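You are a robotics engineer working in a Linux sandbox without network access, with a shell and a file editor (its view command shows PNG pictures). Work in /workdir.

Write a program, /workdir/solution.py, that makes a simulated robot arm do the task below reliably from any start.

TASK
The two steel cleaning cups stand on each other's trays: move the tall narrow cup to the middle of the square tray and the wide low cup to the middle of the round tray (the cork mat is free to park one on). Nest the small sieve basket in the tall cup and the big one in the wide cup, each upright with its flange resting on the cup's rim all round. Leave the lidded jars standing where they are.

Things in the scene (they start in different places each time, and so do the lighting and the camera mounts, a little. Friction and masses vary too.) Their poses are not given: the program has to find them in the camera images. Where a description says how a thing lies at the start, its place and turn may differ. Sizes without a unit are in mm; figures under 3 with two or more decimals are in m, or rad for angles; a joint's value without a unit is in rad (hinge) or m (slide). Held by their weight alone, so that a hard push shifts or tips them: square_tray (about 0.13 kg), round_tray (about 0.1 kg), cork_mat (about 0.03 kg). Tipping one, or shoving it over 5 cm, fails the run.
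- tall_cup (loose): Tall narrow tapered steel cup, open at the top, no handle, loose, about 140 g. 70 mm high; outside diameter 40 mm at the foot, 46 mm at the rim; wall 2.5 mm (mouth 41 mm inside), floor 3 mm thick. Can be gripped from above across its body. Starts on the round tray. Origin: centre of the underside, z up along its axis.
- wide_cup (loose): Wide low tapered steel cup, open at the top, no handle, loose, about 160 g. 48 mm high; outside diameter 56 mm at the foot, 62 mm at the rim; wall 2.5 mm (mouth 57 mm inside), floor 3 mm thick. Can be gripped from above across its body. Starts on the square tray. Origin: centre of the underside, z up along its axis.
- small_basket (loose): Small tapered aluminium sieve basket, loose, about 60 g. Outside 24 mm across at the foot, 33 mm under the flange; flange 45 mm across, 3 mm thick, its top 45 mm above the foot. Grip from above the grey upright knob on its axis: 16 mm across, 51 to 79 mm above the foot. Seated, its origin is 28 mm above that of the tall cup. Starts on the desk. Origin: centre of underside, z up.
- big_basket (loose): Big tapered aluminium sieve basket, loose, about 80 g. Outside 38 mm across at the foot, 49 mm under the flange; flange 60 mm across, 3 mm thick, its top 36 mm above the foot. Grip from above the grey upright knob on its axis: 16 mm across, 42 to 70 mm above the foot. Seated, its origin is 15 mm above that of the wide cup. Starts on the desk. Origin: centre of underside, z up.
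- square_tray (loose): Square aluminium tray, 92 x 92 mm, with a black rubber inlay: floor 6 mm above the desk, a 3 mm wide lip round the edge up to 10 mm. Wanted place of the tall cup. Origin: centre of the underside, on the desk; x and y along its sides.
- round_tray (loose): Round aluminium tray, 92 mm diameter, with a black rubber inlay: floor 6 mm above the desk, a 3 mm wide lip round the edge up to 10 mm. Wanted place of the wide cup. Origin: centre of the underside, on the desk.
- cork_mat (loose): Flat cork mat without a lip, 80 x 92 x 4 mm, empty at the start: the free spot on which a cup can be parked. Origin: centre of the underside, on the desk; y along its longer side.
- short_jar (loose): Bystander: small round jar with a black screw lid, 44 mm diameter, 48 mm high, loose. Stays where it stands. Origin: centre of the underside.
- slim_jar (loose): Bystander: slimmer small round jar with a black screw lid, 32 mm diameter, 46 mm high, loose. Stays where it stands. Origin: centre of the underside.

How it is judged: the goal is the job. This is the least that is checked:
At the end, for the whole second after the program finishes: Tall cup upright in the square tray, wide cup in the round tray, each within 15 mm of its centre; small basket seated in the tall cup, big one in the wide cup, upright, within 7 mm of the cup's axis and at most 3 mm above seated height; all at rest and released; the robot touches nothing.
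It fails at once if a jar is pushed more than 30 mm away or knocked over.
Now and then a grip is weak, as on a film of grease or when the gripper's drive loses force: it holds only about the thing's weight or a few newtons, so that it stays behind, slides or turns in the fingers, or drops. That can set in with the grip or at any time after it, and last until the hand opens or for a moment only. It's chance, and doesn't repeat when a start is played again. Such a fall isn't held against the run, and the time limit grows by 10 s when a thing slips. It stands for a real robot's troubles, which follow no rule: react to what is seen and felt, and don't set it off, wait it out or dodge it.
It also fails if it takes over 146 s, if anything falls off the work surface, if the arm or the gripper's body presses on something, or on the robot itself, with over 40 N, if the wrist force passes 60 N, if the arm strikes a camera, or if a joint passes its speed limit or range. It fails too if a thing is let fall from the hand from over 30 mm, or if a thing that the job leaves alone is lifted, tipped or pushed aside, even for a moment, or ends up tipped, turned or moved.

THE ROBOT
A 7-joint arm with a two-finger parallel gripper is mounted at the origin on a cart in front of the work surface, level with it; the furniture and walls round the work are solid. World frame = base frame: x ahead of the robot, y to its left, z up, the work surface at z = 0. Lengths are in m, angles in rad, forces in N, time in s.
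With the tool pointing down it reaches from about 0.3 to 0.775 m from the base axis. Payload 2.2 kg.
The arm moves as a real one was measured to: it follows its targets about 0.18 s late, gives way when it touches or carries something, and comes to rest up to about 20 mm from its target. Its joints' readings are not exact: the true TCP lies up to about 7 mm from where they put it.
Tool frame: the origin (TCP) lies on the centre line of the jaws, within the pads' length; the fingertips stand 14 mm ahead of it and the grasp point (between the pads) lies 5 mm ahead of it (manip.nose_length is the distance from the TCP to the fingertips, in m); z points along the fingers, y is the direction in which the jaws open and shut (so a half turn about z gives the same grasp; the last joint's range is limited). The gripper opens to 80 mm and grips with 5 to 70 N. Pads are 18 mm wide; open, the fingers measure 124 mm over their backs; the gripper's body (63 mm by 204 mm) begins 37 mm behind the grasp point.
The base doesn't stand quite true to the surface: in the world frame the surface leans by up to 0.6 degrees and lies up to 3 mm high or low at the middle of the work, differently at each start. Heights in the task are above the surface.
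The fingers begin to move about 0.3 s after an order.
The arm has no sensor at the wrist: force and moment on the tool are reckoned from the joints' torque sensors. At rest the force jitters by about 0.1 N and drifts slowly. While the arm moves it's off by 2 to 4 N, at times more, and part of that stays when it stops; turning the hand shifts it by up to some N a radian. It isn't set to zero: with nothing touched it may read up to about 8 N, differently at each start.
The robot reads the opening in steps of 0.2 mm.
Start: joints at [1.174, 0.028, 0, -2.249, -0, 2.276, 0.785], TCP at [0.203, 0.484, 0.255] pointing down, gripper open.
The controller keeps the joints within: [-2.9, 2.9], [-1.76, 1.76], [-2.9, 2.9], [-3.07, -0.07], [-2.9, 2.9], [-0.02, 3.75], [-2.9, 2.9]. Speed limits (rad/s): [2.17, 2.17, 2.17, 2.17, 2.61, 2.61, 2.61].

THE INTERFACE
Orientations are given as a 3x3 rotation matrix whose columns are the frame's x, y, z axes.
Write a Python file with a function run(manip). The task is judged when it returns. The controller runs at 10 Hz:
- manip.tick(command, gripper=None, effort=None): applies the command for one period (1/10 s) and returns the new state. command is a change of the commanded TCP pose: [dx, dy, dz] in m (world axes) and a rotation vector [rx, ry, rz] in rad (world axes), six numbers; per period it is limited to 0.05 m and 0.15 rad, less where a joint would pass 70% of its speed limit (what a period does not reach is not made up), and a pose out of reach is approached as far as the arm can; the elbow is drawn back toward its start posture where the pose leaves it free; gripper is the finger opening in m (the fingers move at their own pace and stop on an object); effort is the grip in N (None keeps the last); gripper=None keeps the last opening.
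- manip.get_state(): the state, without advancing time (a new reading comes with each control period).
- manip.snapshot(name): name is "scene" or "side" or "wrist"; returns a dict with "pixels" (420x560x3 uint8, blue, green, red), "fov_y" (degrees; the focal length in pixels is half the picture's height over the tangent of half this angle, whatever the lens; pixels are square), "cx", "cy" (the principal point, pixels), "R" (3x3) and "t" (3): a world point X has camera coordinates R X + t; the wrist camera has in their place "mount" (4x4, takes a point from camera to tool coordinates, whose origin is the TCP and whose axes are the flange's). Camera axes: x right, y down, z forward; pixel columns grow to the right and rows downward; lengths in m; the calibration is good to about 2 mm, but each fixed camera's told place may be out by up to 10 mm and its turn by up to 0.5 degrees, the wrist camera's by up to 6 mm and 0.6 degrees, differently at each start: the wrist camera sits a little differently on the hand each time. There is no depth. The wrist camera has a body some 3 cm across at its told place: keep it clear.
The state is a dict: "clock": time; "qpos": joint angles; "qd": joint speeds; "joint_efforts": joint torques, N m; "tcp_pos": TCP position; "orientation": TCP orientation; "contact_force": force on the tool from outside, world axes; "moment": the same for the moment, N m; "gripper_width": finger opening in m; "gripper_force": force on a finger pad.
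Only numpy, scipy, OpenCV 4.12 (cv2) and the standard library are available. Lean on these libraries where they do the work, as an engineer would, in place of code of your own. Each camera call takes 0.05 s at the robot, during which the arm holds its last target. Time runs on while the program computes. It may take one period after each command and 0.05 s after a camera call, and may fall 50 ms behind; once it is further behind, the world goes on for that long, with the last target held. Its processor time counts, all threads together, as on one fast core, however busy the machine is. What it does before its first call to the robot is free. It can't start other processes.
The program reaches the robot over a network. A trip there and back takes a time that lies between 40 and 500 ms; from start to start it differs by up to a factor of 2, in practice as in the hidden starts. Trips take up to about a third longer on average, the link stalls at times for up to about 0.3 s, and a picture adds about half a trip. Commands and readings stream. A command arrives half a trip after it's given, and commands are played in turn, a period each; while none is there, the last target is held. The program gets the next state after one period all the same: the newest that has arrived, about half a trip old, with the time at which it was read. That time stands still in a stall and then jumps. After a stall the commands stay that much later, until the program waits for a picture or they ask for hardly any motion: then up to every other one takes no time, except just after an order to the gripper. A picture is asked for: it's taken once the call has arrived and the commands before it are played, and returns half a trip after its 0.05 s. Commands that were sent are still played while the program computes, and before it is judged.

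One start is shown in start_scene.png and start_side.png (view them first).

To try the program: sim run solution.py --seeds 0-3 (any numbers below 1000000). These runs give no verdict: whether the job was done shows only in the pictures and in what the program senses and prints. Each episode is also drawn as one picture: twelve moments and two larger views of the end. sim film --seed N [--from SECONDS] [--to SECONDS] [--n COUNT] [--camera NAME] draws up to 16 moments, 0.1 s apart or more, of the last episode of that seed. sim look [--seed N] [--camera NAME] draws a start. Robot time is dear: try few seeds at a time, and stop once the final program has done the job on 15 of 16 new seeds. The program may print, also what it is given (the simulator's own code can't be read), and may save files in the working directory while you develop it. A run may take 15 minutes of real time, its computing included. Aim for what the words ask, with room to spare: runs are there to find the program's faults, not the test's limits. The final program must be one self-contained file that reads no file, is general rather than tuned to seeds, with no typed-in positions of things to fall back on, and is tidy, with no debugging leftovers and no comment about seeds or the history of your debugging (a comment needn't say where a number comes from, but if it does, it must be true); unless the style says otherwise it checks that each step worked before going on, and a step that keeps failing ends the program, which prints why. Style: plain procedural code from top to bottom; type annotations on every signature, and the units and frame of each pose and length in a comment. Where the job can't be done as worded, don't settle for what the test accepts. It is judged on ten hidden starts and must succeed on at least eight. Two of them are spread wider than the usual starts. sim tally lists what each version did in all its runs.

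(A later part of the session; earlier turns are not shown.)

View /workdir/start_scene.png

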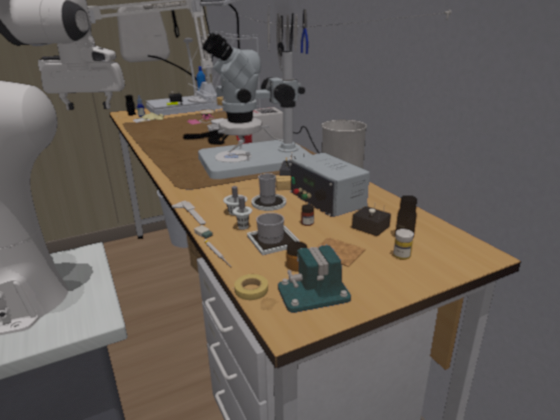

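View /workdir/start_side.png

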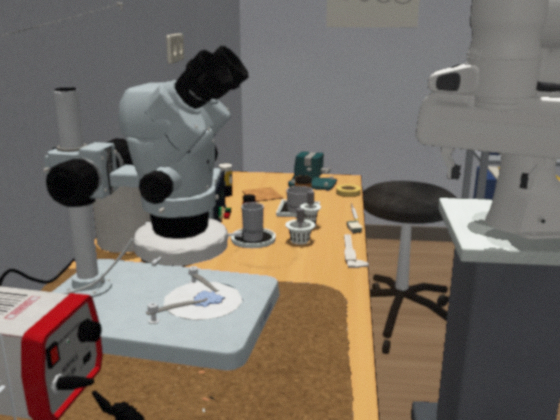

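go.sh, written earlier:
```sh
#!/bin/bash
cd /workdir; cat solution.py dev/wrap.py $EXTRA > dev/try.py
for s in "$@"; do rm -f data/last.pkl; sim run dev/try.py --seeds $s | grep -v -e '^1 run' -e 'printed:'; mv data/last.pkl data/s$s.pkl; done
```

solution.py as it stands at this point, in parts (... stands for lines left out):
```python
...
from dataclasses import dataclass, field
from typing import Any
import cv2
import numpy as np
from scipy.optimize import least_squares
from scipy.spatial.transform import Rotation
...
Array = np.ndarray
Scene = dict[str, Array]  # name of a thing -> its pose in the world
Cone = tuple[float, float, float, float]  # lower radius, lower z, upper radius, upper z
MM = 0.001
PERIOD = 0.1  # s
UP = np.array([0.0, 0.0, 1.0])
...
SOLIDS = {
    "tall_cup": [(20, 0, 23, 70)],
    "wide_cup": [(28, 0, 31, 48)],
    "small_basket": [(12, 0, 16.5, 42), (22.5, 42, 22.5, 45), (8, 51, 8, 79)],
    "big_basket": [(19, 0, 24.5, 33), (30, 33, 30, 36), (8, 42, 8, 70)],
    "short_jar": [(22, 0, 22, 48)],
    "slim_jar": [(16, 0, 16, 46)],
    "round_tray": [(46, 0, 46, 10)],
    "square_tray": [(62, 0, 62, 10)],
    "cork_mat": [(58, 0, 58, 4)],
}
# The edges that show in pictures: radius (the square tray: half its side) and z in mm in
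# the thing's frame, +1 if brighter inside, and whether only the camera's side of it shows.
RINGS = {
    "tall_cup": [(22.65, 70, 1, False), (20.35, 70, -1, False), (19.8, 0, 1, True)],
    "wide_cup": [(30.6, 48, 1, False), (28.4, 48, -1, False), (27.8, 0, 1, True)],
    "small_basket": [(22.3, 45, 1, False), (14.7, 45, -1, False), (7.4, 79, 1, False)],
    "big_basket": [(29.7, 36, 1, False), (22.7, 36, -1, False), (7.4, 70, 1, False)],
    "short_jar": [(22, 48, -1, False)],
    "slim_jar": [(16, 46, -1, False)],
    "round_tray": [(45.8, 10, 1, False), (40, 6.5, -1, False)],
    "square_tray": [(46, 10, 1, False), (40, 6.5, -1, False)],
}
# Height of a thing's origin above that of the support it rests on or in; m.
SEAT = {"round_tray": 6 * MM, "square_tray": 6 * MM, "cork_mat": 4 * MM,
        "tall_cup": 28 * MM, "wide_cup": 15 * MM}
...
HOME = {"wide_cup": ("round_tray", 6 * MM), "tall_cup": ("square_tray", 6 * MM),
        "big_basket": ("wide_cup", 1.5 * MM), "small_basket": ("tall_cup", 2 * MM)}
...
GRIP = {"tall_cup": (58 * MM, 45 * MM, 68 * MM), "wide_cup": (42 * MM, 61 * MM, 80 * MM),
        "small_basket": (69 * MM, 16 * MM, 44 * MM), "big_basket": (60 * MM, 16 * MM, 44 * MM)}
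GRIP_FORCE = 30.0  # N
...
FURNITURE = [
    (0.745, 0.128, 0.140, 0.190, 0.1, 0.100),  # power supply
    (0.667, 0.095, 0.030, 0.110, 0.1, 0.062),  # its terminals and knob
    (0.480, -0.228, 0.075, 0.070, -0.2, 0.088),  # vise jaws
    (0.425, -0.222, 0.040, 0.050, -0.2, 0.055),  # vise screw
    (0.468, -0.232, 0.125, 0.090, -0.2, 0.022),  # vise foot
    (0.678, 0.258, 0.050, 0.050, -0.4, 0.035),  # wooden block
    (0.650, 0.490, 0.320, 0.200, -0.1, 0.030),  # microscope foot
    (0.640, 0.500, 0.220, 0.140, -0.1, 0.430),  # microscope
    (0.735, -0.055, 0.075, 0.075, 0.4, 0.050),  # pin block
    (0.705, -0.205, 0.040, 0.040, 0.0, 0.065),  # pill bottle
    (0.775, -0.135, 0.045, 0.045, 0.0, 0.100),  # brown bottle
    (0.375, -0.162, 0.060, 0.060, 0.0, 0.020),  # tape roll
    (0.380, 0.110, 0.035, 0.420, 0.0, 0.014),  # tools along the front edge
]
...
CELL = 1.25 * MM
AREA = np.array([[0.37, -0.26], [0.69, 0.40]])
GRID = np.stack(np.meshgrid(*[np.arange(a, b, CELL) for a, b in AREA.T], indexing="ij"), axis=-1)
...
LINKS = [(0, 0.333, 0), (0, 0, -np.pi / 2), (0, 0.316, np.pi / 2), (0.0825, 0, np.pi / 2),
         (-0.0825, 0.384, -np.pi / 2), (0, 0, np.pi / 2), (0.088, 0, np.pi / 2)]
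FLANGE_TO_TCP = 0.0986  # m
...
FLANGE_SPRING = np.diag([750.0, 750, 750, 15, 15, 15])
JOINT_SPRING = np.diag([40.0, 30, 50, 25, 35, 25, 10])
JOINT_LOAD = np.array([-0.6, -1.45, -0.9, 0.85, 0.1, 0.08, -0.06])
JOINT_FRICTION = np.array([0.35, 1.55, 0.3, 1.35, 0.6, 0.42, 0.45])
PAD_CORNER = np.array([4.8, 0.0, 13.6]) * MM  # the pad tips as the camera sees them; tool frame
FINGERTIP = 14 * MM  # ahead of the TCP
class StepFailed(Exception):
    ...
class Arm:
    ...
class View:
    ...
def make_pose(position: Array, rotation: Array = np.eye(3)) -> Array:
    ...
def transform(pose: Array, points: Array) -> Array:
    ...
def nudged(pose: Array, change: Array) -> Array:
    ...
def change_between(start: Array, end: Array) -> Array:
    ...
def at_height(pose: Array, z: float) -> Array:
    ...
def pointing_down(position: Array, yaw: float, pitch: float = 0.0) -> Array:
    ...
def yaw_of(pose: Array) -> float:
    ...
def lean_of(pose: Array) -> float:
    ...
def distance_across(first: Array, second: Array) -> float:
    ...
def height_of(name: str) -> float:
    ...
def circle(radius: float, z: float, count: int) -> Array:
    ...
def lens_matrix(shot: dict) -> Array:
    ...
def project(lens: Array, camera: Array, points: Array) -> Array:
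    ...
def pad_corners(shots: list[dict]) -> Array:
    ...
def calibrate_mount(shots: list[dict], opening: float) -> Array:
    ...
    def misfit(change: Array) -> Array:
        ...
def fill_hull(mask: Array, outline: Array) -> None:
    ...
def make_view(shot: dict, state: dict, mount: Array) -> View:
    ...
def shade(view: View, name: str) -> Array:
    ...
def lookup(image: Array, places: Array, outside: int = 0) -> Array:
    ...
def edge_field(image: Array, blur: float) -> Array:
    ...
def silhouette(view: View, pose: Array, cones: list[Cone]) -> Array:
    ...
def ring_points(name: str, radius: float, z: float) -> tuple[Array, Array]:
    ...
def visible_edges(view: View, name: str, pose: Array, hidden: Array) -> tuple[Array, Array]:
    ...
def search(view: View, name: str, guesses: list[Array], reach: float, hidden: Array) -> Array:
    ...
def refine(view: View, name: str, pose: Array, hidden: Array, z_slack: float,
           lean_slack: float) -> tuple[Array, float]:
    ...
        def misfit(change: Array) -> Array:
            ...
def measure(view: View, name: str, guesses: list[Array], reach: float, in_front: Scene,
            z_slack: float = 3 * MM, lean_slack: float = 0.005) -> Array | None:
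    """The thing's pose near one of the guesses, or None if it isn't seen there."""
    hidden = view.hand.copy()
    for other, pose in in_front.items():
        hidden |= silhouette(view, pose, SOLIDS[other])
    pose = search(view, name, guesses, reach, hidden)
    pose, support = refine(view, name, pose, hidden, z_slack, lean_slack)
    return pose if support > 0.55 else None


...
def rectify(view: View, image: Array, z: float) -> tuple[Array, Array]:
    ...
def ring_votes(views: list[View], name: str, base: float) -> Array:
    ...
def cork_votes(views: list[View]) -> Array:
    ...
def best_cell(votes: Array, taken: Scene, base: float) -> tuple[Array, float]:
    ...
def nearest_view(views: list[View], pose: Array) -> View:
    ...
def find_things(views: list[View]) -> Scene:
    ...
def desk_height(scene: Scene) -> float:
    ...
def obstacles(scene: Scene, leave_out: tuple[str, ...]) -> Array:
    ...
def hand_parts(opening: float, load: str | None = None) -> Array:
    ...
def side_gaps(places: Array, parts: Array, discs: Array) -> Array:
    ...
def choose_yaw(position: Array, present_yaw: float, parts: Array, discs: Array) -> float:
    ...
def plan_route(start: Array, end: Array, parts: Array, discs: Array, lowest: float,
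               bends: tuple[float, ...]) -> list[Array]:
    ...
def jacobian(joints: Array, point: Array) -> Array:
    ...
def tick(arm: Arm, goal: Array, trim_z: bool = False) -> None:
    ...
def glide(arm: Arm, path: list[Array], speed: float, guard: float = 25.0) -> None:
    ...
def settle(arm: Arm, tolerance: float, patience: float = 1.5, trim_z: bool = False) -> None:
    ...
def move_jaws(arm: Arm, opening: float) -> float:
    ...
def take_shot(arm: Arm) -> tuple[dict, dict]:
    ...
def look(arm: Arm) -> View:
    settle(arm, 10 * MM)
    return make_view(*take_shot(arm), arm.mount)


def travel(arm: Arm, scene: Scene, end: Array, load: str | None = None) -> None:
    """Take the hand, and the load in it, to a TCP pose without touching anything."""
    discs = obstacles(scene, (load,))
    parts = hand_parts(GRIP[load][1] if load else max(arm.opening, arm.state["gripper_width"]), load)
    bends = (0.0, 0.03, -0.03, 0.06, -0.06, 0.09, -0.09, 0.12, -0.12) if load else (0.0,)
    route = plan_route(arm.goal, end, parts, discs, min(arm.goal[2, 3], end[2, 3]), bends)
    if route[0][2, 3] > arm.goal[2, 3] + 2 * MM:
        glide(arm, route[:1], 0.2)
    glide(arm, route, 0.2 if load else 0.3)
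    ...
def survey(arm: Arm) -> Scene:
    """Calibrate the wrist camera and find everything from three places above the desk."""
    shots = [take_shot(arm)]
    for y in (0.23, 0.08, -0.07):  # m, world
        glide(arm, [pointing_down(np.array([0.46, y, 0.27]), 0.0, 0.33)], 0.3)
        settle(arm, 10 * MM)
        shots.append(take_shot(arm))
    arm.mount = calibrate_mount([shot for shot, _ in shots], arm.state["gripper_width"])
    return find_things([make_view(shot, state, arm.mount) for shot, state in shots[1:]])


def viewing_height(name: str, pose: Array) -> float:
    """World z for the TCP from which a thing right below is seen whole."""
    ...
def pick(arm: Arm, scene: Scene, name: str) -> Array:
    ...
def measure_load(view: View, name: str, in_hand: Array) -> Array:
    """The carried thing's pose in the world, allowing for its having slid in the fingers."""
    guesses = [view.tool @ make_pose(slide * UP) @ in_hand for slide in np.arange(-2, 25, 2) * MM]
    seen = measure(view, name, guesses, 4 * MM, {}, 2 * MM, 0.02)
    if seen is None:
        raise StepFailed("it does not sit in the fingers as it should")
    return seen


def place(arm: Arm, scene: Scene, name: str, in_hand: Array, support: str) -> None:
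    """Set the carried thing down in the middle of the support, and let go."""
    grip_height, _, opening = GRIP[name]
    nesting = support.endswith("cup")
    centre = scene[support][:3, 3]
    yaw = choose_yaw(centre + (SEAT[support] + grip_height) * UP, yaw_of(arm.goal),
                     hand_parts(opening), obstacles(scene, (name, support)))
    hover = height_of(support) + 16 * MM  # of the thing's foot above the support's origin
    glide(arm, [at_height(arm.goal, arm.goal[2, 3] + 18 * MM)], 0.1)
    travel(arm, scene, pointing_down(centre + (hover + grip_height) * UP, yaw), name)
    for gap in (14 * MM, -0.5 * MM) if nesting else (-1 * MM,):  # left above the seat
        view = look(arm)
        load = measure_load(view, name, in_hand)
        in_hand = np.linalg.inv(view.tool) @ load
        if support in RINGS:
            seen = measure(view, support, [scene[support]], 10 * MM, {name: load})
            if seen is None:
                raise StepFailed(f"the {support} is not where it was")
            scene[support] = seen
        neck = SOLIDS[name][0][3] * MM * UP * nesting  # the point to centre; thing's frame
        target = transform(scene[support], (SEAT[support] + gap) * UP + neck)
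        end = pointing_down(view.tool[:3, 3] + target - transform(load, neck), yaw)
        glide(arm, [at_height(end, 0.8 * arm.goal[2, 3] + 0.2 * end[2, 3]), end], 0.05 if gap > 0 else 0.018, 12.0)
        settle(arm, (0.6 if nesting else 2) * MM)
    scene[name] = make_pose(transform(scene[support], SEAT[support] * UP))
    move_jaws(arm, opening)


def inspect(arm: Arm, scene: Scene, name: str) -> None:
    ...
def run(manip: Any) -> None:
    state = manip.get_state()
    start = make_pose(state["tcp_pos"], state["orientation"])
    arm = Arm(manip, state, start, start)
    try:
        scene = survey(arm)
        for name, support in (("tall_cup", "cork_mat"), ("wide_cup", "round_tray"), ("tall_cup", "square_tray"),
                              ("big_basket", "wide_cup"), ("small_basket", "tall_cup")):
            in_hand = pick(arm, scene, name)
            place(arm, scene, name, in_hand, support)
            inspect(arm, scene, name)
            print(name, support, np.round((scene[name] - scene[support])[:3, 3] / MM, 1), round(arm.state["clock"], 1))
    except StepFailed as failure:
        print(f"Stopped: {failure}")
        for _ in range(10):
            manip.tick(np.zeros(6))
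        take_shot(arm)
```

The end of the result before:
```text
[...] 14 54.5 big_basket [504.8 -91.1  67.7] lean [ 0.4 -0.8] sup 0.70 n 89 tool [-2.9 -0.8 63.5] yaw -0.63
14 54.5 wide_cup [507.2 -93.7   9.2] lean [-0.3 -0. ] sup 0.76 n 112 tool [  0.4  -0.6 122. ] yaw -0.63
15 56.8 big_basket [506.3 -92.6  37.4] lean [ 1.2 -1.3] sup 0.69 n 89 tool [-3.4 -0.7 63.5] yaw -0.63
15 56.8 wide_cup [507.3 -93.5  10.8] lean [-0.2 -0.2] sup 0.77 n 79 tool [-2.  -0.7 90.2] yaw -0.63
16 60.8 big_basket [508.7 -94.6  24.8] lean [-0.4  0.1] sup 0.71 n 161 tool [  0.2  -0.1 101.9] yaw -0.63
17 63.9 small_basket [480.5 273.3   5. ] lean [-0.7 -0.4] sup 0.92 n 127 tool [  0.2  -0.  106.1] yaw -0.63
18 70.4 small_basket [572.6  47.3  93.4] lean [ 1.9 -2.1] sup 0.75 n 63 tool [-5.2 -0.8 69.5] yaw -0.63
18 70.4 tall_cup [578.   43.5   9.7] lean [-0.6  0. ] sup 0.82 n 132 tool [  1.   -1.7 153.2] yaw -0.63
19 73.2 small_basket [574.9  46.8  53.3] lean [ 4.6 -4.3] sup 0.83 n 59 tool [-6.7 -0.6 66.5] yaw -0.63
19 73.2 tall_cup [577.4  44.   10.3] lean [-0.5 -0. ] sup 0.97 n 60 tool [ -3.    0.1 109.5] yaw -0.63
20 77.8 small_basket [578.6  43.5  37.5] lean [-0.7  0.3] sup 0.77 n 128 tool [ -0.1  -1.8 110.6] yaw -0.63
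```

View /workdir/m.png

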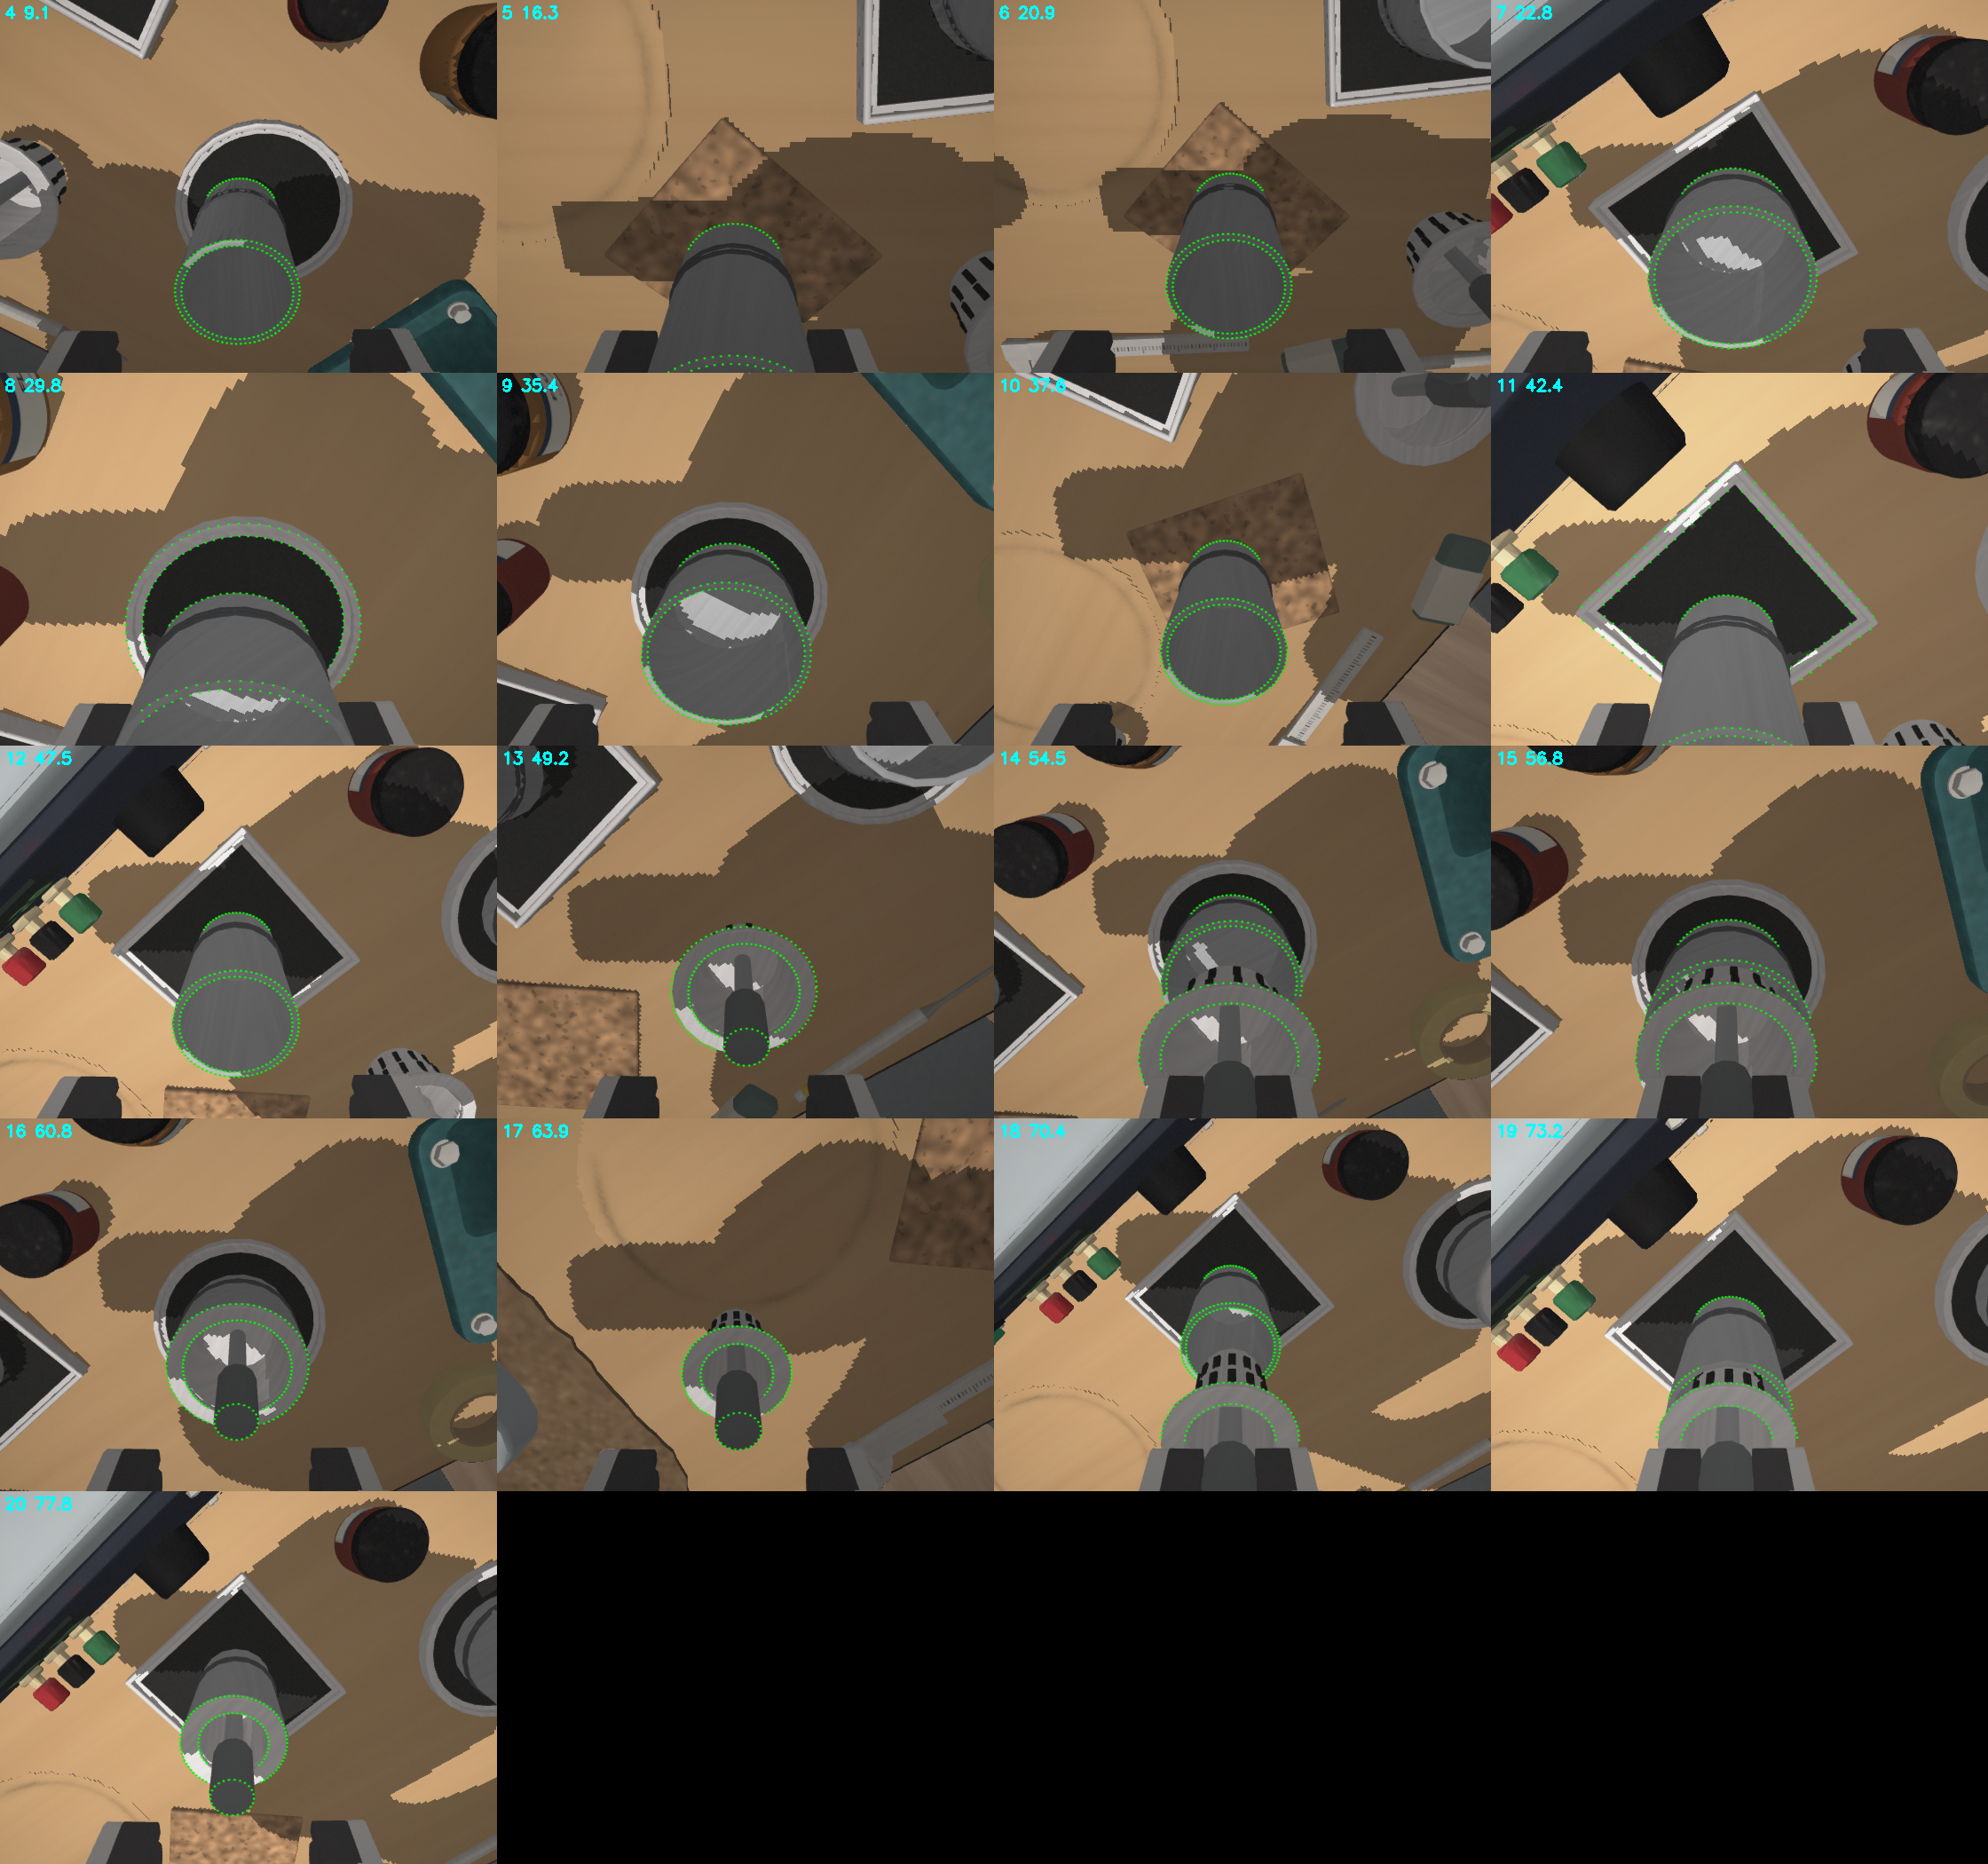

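```bash
cd /workdir; python3 dev/show.py 1 | tail -14; cat > dev/zoom.py <<'E'
import pickle,sys;sys.path.insert(0,'.')
from solution import *
tiles=[]
for arg in sys.argv[1:]:
    sd,i=map(int,arg.split(':'));L=pickle.load(open(f'data/s{sd}.pkl','rb'));shot,s,m=L['shots'][i];v=make_view(shot,s,m)
    im=np.clip(v.pixels[200:420,150:410].astype(float)*1.9-40,0,255).astype(np.uint8);im=cv2.resize(im,None,fx=2.6,fy=2.6,interpolation=cv2.INTER_CUBIC)
    for j,name,p,sup,ok,gs,reach,front,_ in L['fits']:
        if j==i:
            h=v.hand.copy()
            for o,q in front.items(): h|=silhouette(v,q,SOLIDS[o])
            pts,_=visible_edges(v,name,p,h)
            for x in project(v.lens,v.camera,transform(p,pts)): cv2.circle(im,tuple(np.round(((x-[150,200]+.5)*2.6-.5)*8).astype(int)),8,(0,255,0) if 'bask' in name else (0,0,255),-1,cv2.LINE_AA,3)
    tiles.append(im)
while len(tiles)%3: tiles.append(tiles[0]*0)
cv2.imwrite('m2.png',np.vstack([np.hstack(tiles[i:i+3]) for i in range(0,len(tiles),3)]))
E
python3 dev/zoom.py 0:14 0:15 0:16 1:14 1:15 1:16 1:18 1:19 1:20
```

View /workdir/m2.png

```text
11 45.7 square_tray [499.6 -87.8   0.5] lean [0.3 0.3] sup 1.00 n 95 tool [-1.3  0.6 82. ] yaw -0.98
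12 50.6 tall_cup [501.1 -89.6   6.7] lean [0.3 0.5] sup 1.00 n 173 tool [  0.8  -1.6 112.8] yaw -0.98
13 52.7 big_basket [450.   73.9   2.7] lean [0.2 0. ] sup 0.93 n 159 tool [-0.3 -1.5 97.9] yaw -0.98
14 58.2 big_basket [571.6 152.8  65. ] lean [-0.9  0.7] sup 0.83 n 86 tool [-1.9 -0.  62.7] yaw -0.49
14 58.2 wide_cup [573.8 150.7   5.9] lean [0.3 0.4] sup 0.93 n 115 tool [  1.1   0.7 121.8] yaw -0.49
15 61.0 big_basket [575.  149.5  33.2] lean [-0.9  1.6] sup 0.83 n 86 tool [-2.2 -0.1 62.8] yaw -0.48
15 61.0 wide_cup [573.7 150.8   6.4] lean [0.2 0.4] sup 0.93 n 59 tool [-4.3 -1.2 89.6] yaw -0.48
16 65.2 big_basket [577.2 148.5  24.8] lean [-0.   0.5] sup 0.76 n 160 tool [ 2.6  0.7 96.5] yaw -0.49
17 67.0 small_basket [476.  170.    1.4] lean [0.1 0.3] sup 0.95 n 129 tool [  1.4   1.2 104.8] yaw -0.49
18 73.5 small_basket [496.5 -88.   90.6] lean [ 2.5 -1.1] sup 0.78 n 65 tool [-4.  -0.2 70.4] yaw -0.49
18 73.5 tall_cup [501.2 -90.2   6.8] lean [0.4 0.6] sup 0.92 n 130 tool [  1.   -1.  154.2] yaw -0.49
19 76.7 small_basket [499.2 -87.7  49.4] lean [ 4.5 -1.9] sup 0.84 n 64 tool [-5.4  0.4 69.2] yaw -0.49
19 76.7 tall_cup [500.9 -89.7   7.1] lean [0.5 0.6] sup 0.97 n 62 tool [ -2.9   1.4 111.5] yaw -0.49
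20 81.0 small_basket [501.8 -90.5  33.8] lean [-0.   0.8] sup 0.88 n 128 tool [ -0.3   1.1 111.5] yaw -0.49
```

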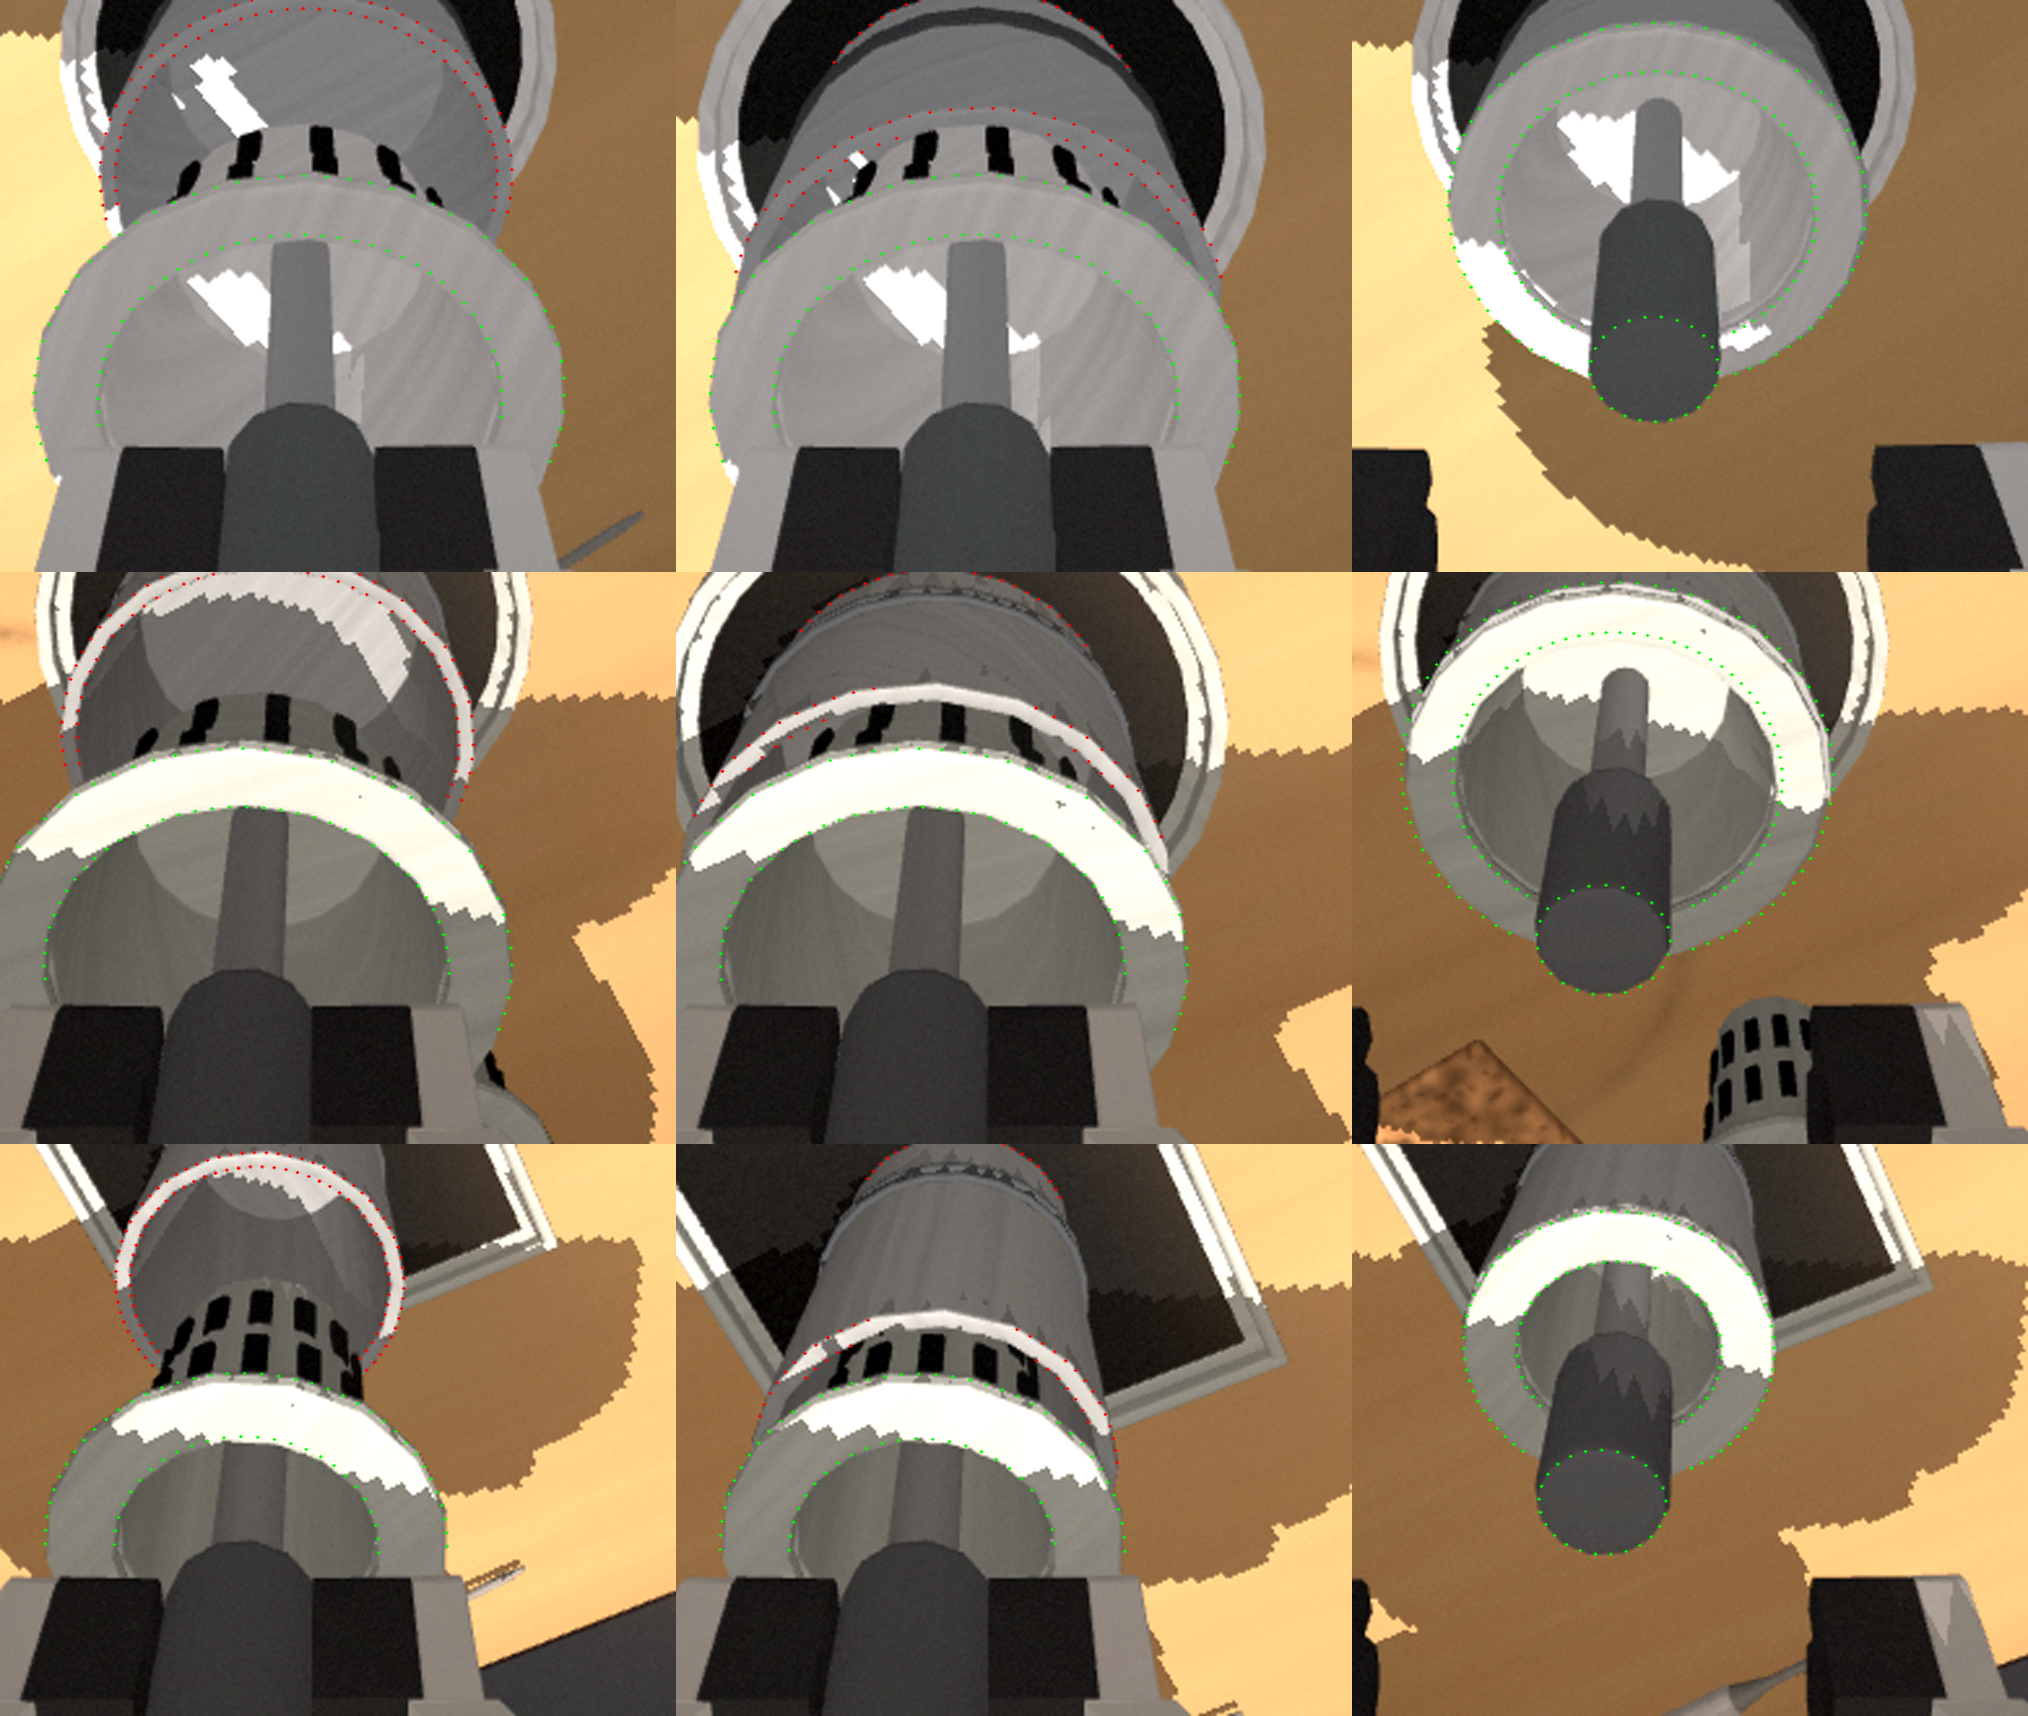

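```bash
cd /workdir; cat > dev/cal.py <<'E'
import pickle,sys;sys.path.insert(0,'.')
import solution as S
from solution import *
np.set_printoptions(linewidth=200,suppress=True,precision=2)
seeds=sys.argv[1:]
Ls=[pickle.load(open(f'data/s{s}.pkl','rb')) for s in seeds]
init={'small_basket':[(22.3,43.8,1,False),(14.7,45,-1,False),(7.6,79,1,False),(7.8,51,-1,True)],'big_basket':[(29.75,34.8,1,False),(22.7,36,-1,False),(7.6,70,1,False),(7.8,42,-1,True)]}
for name in ('small_basket','big_basket','tall_cup','wide_cup','round_tray'):
  if name in init and len(RINGS[name])<4: RINGS[name]=init[name]
  for it in range(3):
    obs=[];R=list(RINGS[name])
    for L in Ls:
      for i,n,p,sup,ok,gs,reach,front,_ in L['fits']:
        if n!=name or not ok or i<4: continue
        shot,s,m=L['shots'][i];v=make_view(shot,s,m);h=v.hand.copy()
        if 'basket' in n and p[2,3]>.012 and s['gripper_width']>.03: continue
        if 'cup' in n and s['gripper_force']>5 and not front: continue
        for o,q in front.items(): h|=silhouette(v,q,SOLIDS[o])
        c=transform(p,np.array([0,0,SOLIDS[n][0][3]*MM]));p=make_pose(c-[0,0,SOLIDS[n][0][3]*MM]);p,_=refine(v,n,p,h,.003,.003)
        img=cv2.GaussianBlur(v.metal,(0,0),.7);O=[]
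        for k,r in enumerate(R):
            RINGS[name]=[r];pts,nn=visible_edges(v,n,p,h);RINGS[name]=R
            if not len(pts): continue
            at=project(v.lens,v.camera,transform(p,pts));st=np.arange(-3,3.1,.25);pr=lookup(img,at[:,None]+st[:,None]*nn[:,None]);sl=pr[:,4:]-pr[:,:-4];off=st[2:-2][sl.argmax(1)];f=(sl.max(1)>.02)&(abs(off)<2.4)
            O.append((k,pts[f,:2]/np.linalg.norm(pts[f,:2],axis=1)[:,None],(at+off[:,None]*nn)[f],nn[f]))
        obs.append((v,p,O))
    x0=np.array([r[:2] for r in R],float);nr=x0.size
    def res(x):
        rz=x[:nr].reshape(-1,2);o=[(rz-x0).ravel()/np.tile([.3,.5],len(R)),[(rz[0,0]-x0[0,0])*300,(rz[1,1]-x0[1,1])*300]]
        for j,(v,p,O) in enumerate(obs):
            d=x[nr+5*j:nr+5*j+5];q=nudged(p,np.r_[d[:3]*MM,d[3:]*.01,0]);o.append(d[3:]*6)
            for k,u,e,nn in O:
                P=np.c_[u*rz[k,0],np.full(len(u),rz[k,1])]*MM;o.append(np.arcsinh(2*np.sum((project(v.lens,v.camera,transform(q,P))-e)*nn,1)))
        return np.concatenate(o)
    r=least_squares(res,np.r_[x0.ravel(),np.zeros(5*len(obs))],max_nfev=8);rz=r.x[:nr].reshape(-1,2)
    RINGS[name]=[(a,b,*c[2:]) for (a,b),c in zip(rz,R)]
  print(name,len(obs),rz.ravel(),r.fun.std())
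E
python3 dev/cal.py 0 1
```

```text
small_basket 6 [22.3  43.76 14.62 45.    7.27 78.97  7.45 52.16] 0.8097002296227935
big_basket 6 [29.75 34.96 22.6  36.    7.26 70.09  7.35 42.9 ] 0.7880064582316403
tall_cup 12 [22.65 69.96 20.46 70.   19.91  0.13] 0.7127234796640546
wide_cup 8 [30.6  48.1  28.48 48.   28.08  1.12] 0.7490364660951432
round_tray 2 [45.8  10.14 40.    6.5 ] 0.6202377185373971
```

```bash
cd /workdir; python3 - <<'E'
s=open('solution.py').read()
a=s.index('    "tall_cup": [(22.65');b=s.index('    "short_jar": [(22, 48')
s=s[:a]+'''    "tall_cup": [(22.65, 70, 1, False), (20.45, 70, -1, False), (19.9, 0.1, 1, True)],
    "wide_cup": [(30.6, 48, 1, False), (28.45, 48, -1, False), (28.05, 1.1, 1, True)],
    "small_basket": [(22.3, 43.8, 1, False), (14.6, 45, -1, False), (7.3, 79, 1, False),
                     (7.4, 52.1, -1, True)],
    "big_basket": [(29.75, 34.9, 1, False), (22.6, 36, -1, False), (7.3, 70, 1, False),
                   (7.4, 43, -1, True)],
'''+s[b:]
s=s.replace('''    seen = measure(view, name, guesses, 4 * MM, {}, 2 * MM, 0.02)''','''    seen = measure(view, name, guesses, 4 * MM, {}, 2 * MM, 0.004)''')
s=s.replace('''        in_hand = np.linalg.inv(view.tool) @ load
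        if support''','''        if support''')
s=s.replace('''    glide(arm, [at_height(arm.goal, arm.goal[2, 3] + 18 * MM)], 0.1)
''','''    glide(arm, [at_height(arm.goal, arm.goal[2, 3] + 18 * MM)], 0.06)
    measure_load(look(arm), name, in_hand)
''')
s=s.replace('''        for _ in range(10):
            manip.tick(np.zeros(6))
        take_shot(arm)
''','''        take_shot(arm)
        arm.held_width = 0
        for _ in range(10):
            tick(arm, arm.goal)
        take_shot(arm)
        if arm.state["gripper_width"] < 0.01:
            arm.opening = 0.08
            p = arm.goal[:3, 3]
            glide(arm, [at_height(arm.goal, 0.2)], 0.2)
            glide(arm, [pointing_down(np.array([p[0] - 0.05, p[1], 0.22]), 0, 0.33)], 0.2)
            look(arm)
''')
open('solution.py','w').write(s)
E
cat > dev/top.py <<'E'
def extra(arm):
    if len([e for e in _L['ev'] if e[1]=='inspect'])<5: return
    for name in ('small_basket','big_basket'):
        p=[f[2] for f in _L['fits'] if f[1]==name][-1][:3,3]
        R=pointing_down(np.zeros(3),0,.384)[:3,:3]
        pos=p+[0,0,height_of(name)+.145]-R@arm.mount[:3,3]
        glide(arm,[at_height(arm.goal,.19)],.2);glide(arm,[make_pose(np.r_[pos[:2],.19],R)],.2);glide(arm,[make_pose(pos,R)],.1);settle(arm,.001);take_shot(arm)
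E
EXTRA=dev/top.py dev/go.sh 2 3 4 5 6 7
```

```text
seed 2: ran (96.63 s, 1.28 s of it while the program computed)
  peaks (forces smoothed over 0.04 s; joint_speed as a share of its limit): {'wrist_N': 2.34, 'joint_speed': 0.5}
    tall_cup cork_mat [ 1. -1.  2.] 23.7
    wide_cup round_tray [ 1.5 -0.5  6.7] 40.1
    tall_cup square_tray [ 2.7 -0.5  5.8] 54.8
    big_basket wide_cup [-0.5 -0.7 14.7] 69.6
    small_basket tall_cup [ 0.7 -0.6 28.8] 85.9
seed 2 drawn, picture: /workdir/pics/film_14_2.png
seed 3: ran (92.05 s, 1.07 s of it while the program computed)
  peaks (forces smoothed over 0.04 s; joint_speed as a share of its limit): {'wrist_N': 3.16, 'joint_speed': 0.49}
    tall_cup cork_mat [ 2.2 -0.1  3.8] 21.1
    wide_cup round_tray [ 1.8 -0.6  6.5] 34.9
    tall_cup square_tray [ 1.7 -0.5  6. ] 49.8
    big_basket wide_cup [ 0.7 -0.2 14.8] 65.2
    small_basket tall_cup [ 1.  -0.7 27.7] 82.6
seed 3 drawn, picture: /workdir/pics/film_15_3.png
seed 4: ran (63.51 s, 0.73 s of it while the program computed)
  peaks (forces smoothed over 0.04 s; joint_speed as a share of its limit): {'wrist_N': 2.69, 'joint_speed': 0.42}
    tall_cup cork_mat [ 1.2 -0.3  3.9] 23.0
    wide_cup round_tray [1.8 0.1 6.4] 36.7
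    tall_cup square_tray [1.6 0.1 6.1] 52.5
    Stopped: it slipped out of the fingers
seed 4 drawn, picture: /workdir/pics/film_16_4.png
seed 5: ran (63.96 s, 0.89 s of it while the program computed)
  peaks (forces smoothed over 0.04 s; joint_speed as a share of its limit): {'wrist_N': 2.77, 'joint_speed': 0.46}
    tall_cup cork_mat [2.  0.1 4.5] 20.9
    wide_cup round_tray [ 1.8 -1.2  6.2] 37.2
    tall_cup square_tray [ 1.9 -0.3  6.3] 51.4
    Stopped: it slipped out of the fingers
seed 5 drawn, picture: /workdir/pics/film_17_5.png
seed 6: ran (91.12 s, 1.16 s of it while the program computed)
  peaks (forces smoothed over 0.04 s; joint_speed as a share of its limit): {'wrist_N': 3.18, 'joint_speed': 0.68}
    tall_cup cork_mat [-2.2 -1.2  3.5] 21.6
    wide_cup round_tray [ 1.1 -0.6  6.4] 37.5
    tall_cup square_tray [ 2.6 -1.4  6.1] 51.6
    big_basket wide_cup [ 0.5 -0.5 15.9] 66.5
    small_basket tall_cup [ 1.2 -0.2 27. ] 82.5
seed 6 drawn, picture: /workdir/pics/film_18_6.png
seed 7: ran (95.27 s, 1.01 s of it while the program computed)
  peaks (forces smoothed over 0.04 s; joint_speed as a share of its limit): {'wrist_N': 2.71, 'joint_speed': 0.55}
    tall_cup cork_mat [ 2.  -1.5  5.8] 24.1
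    wide_cup round_tray [ 0.3 -1.   6.2] 38.7
    tall_cup square_tray [ 1.8 -0.4  6.1] 53.6
    big_basket wide_cup [ 0.3 -1.2 15.9] 70.2
    small_basket tall_cup [ 0.6 -0.5 28.8] 86.9
seed 7 drawn, picture: /workdir/pics/film_19_7.png
```

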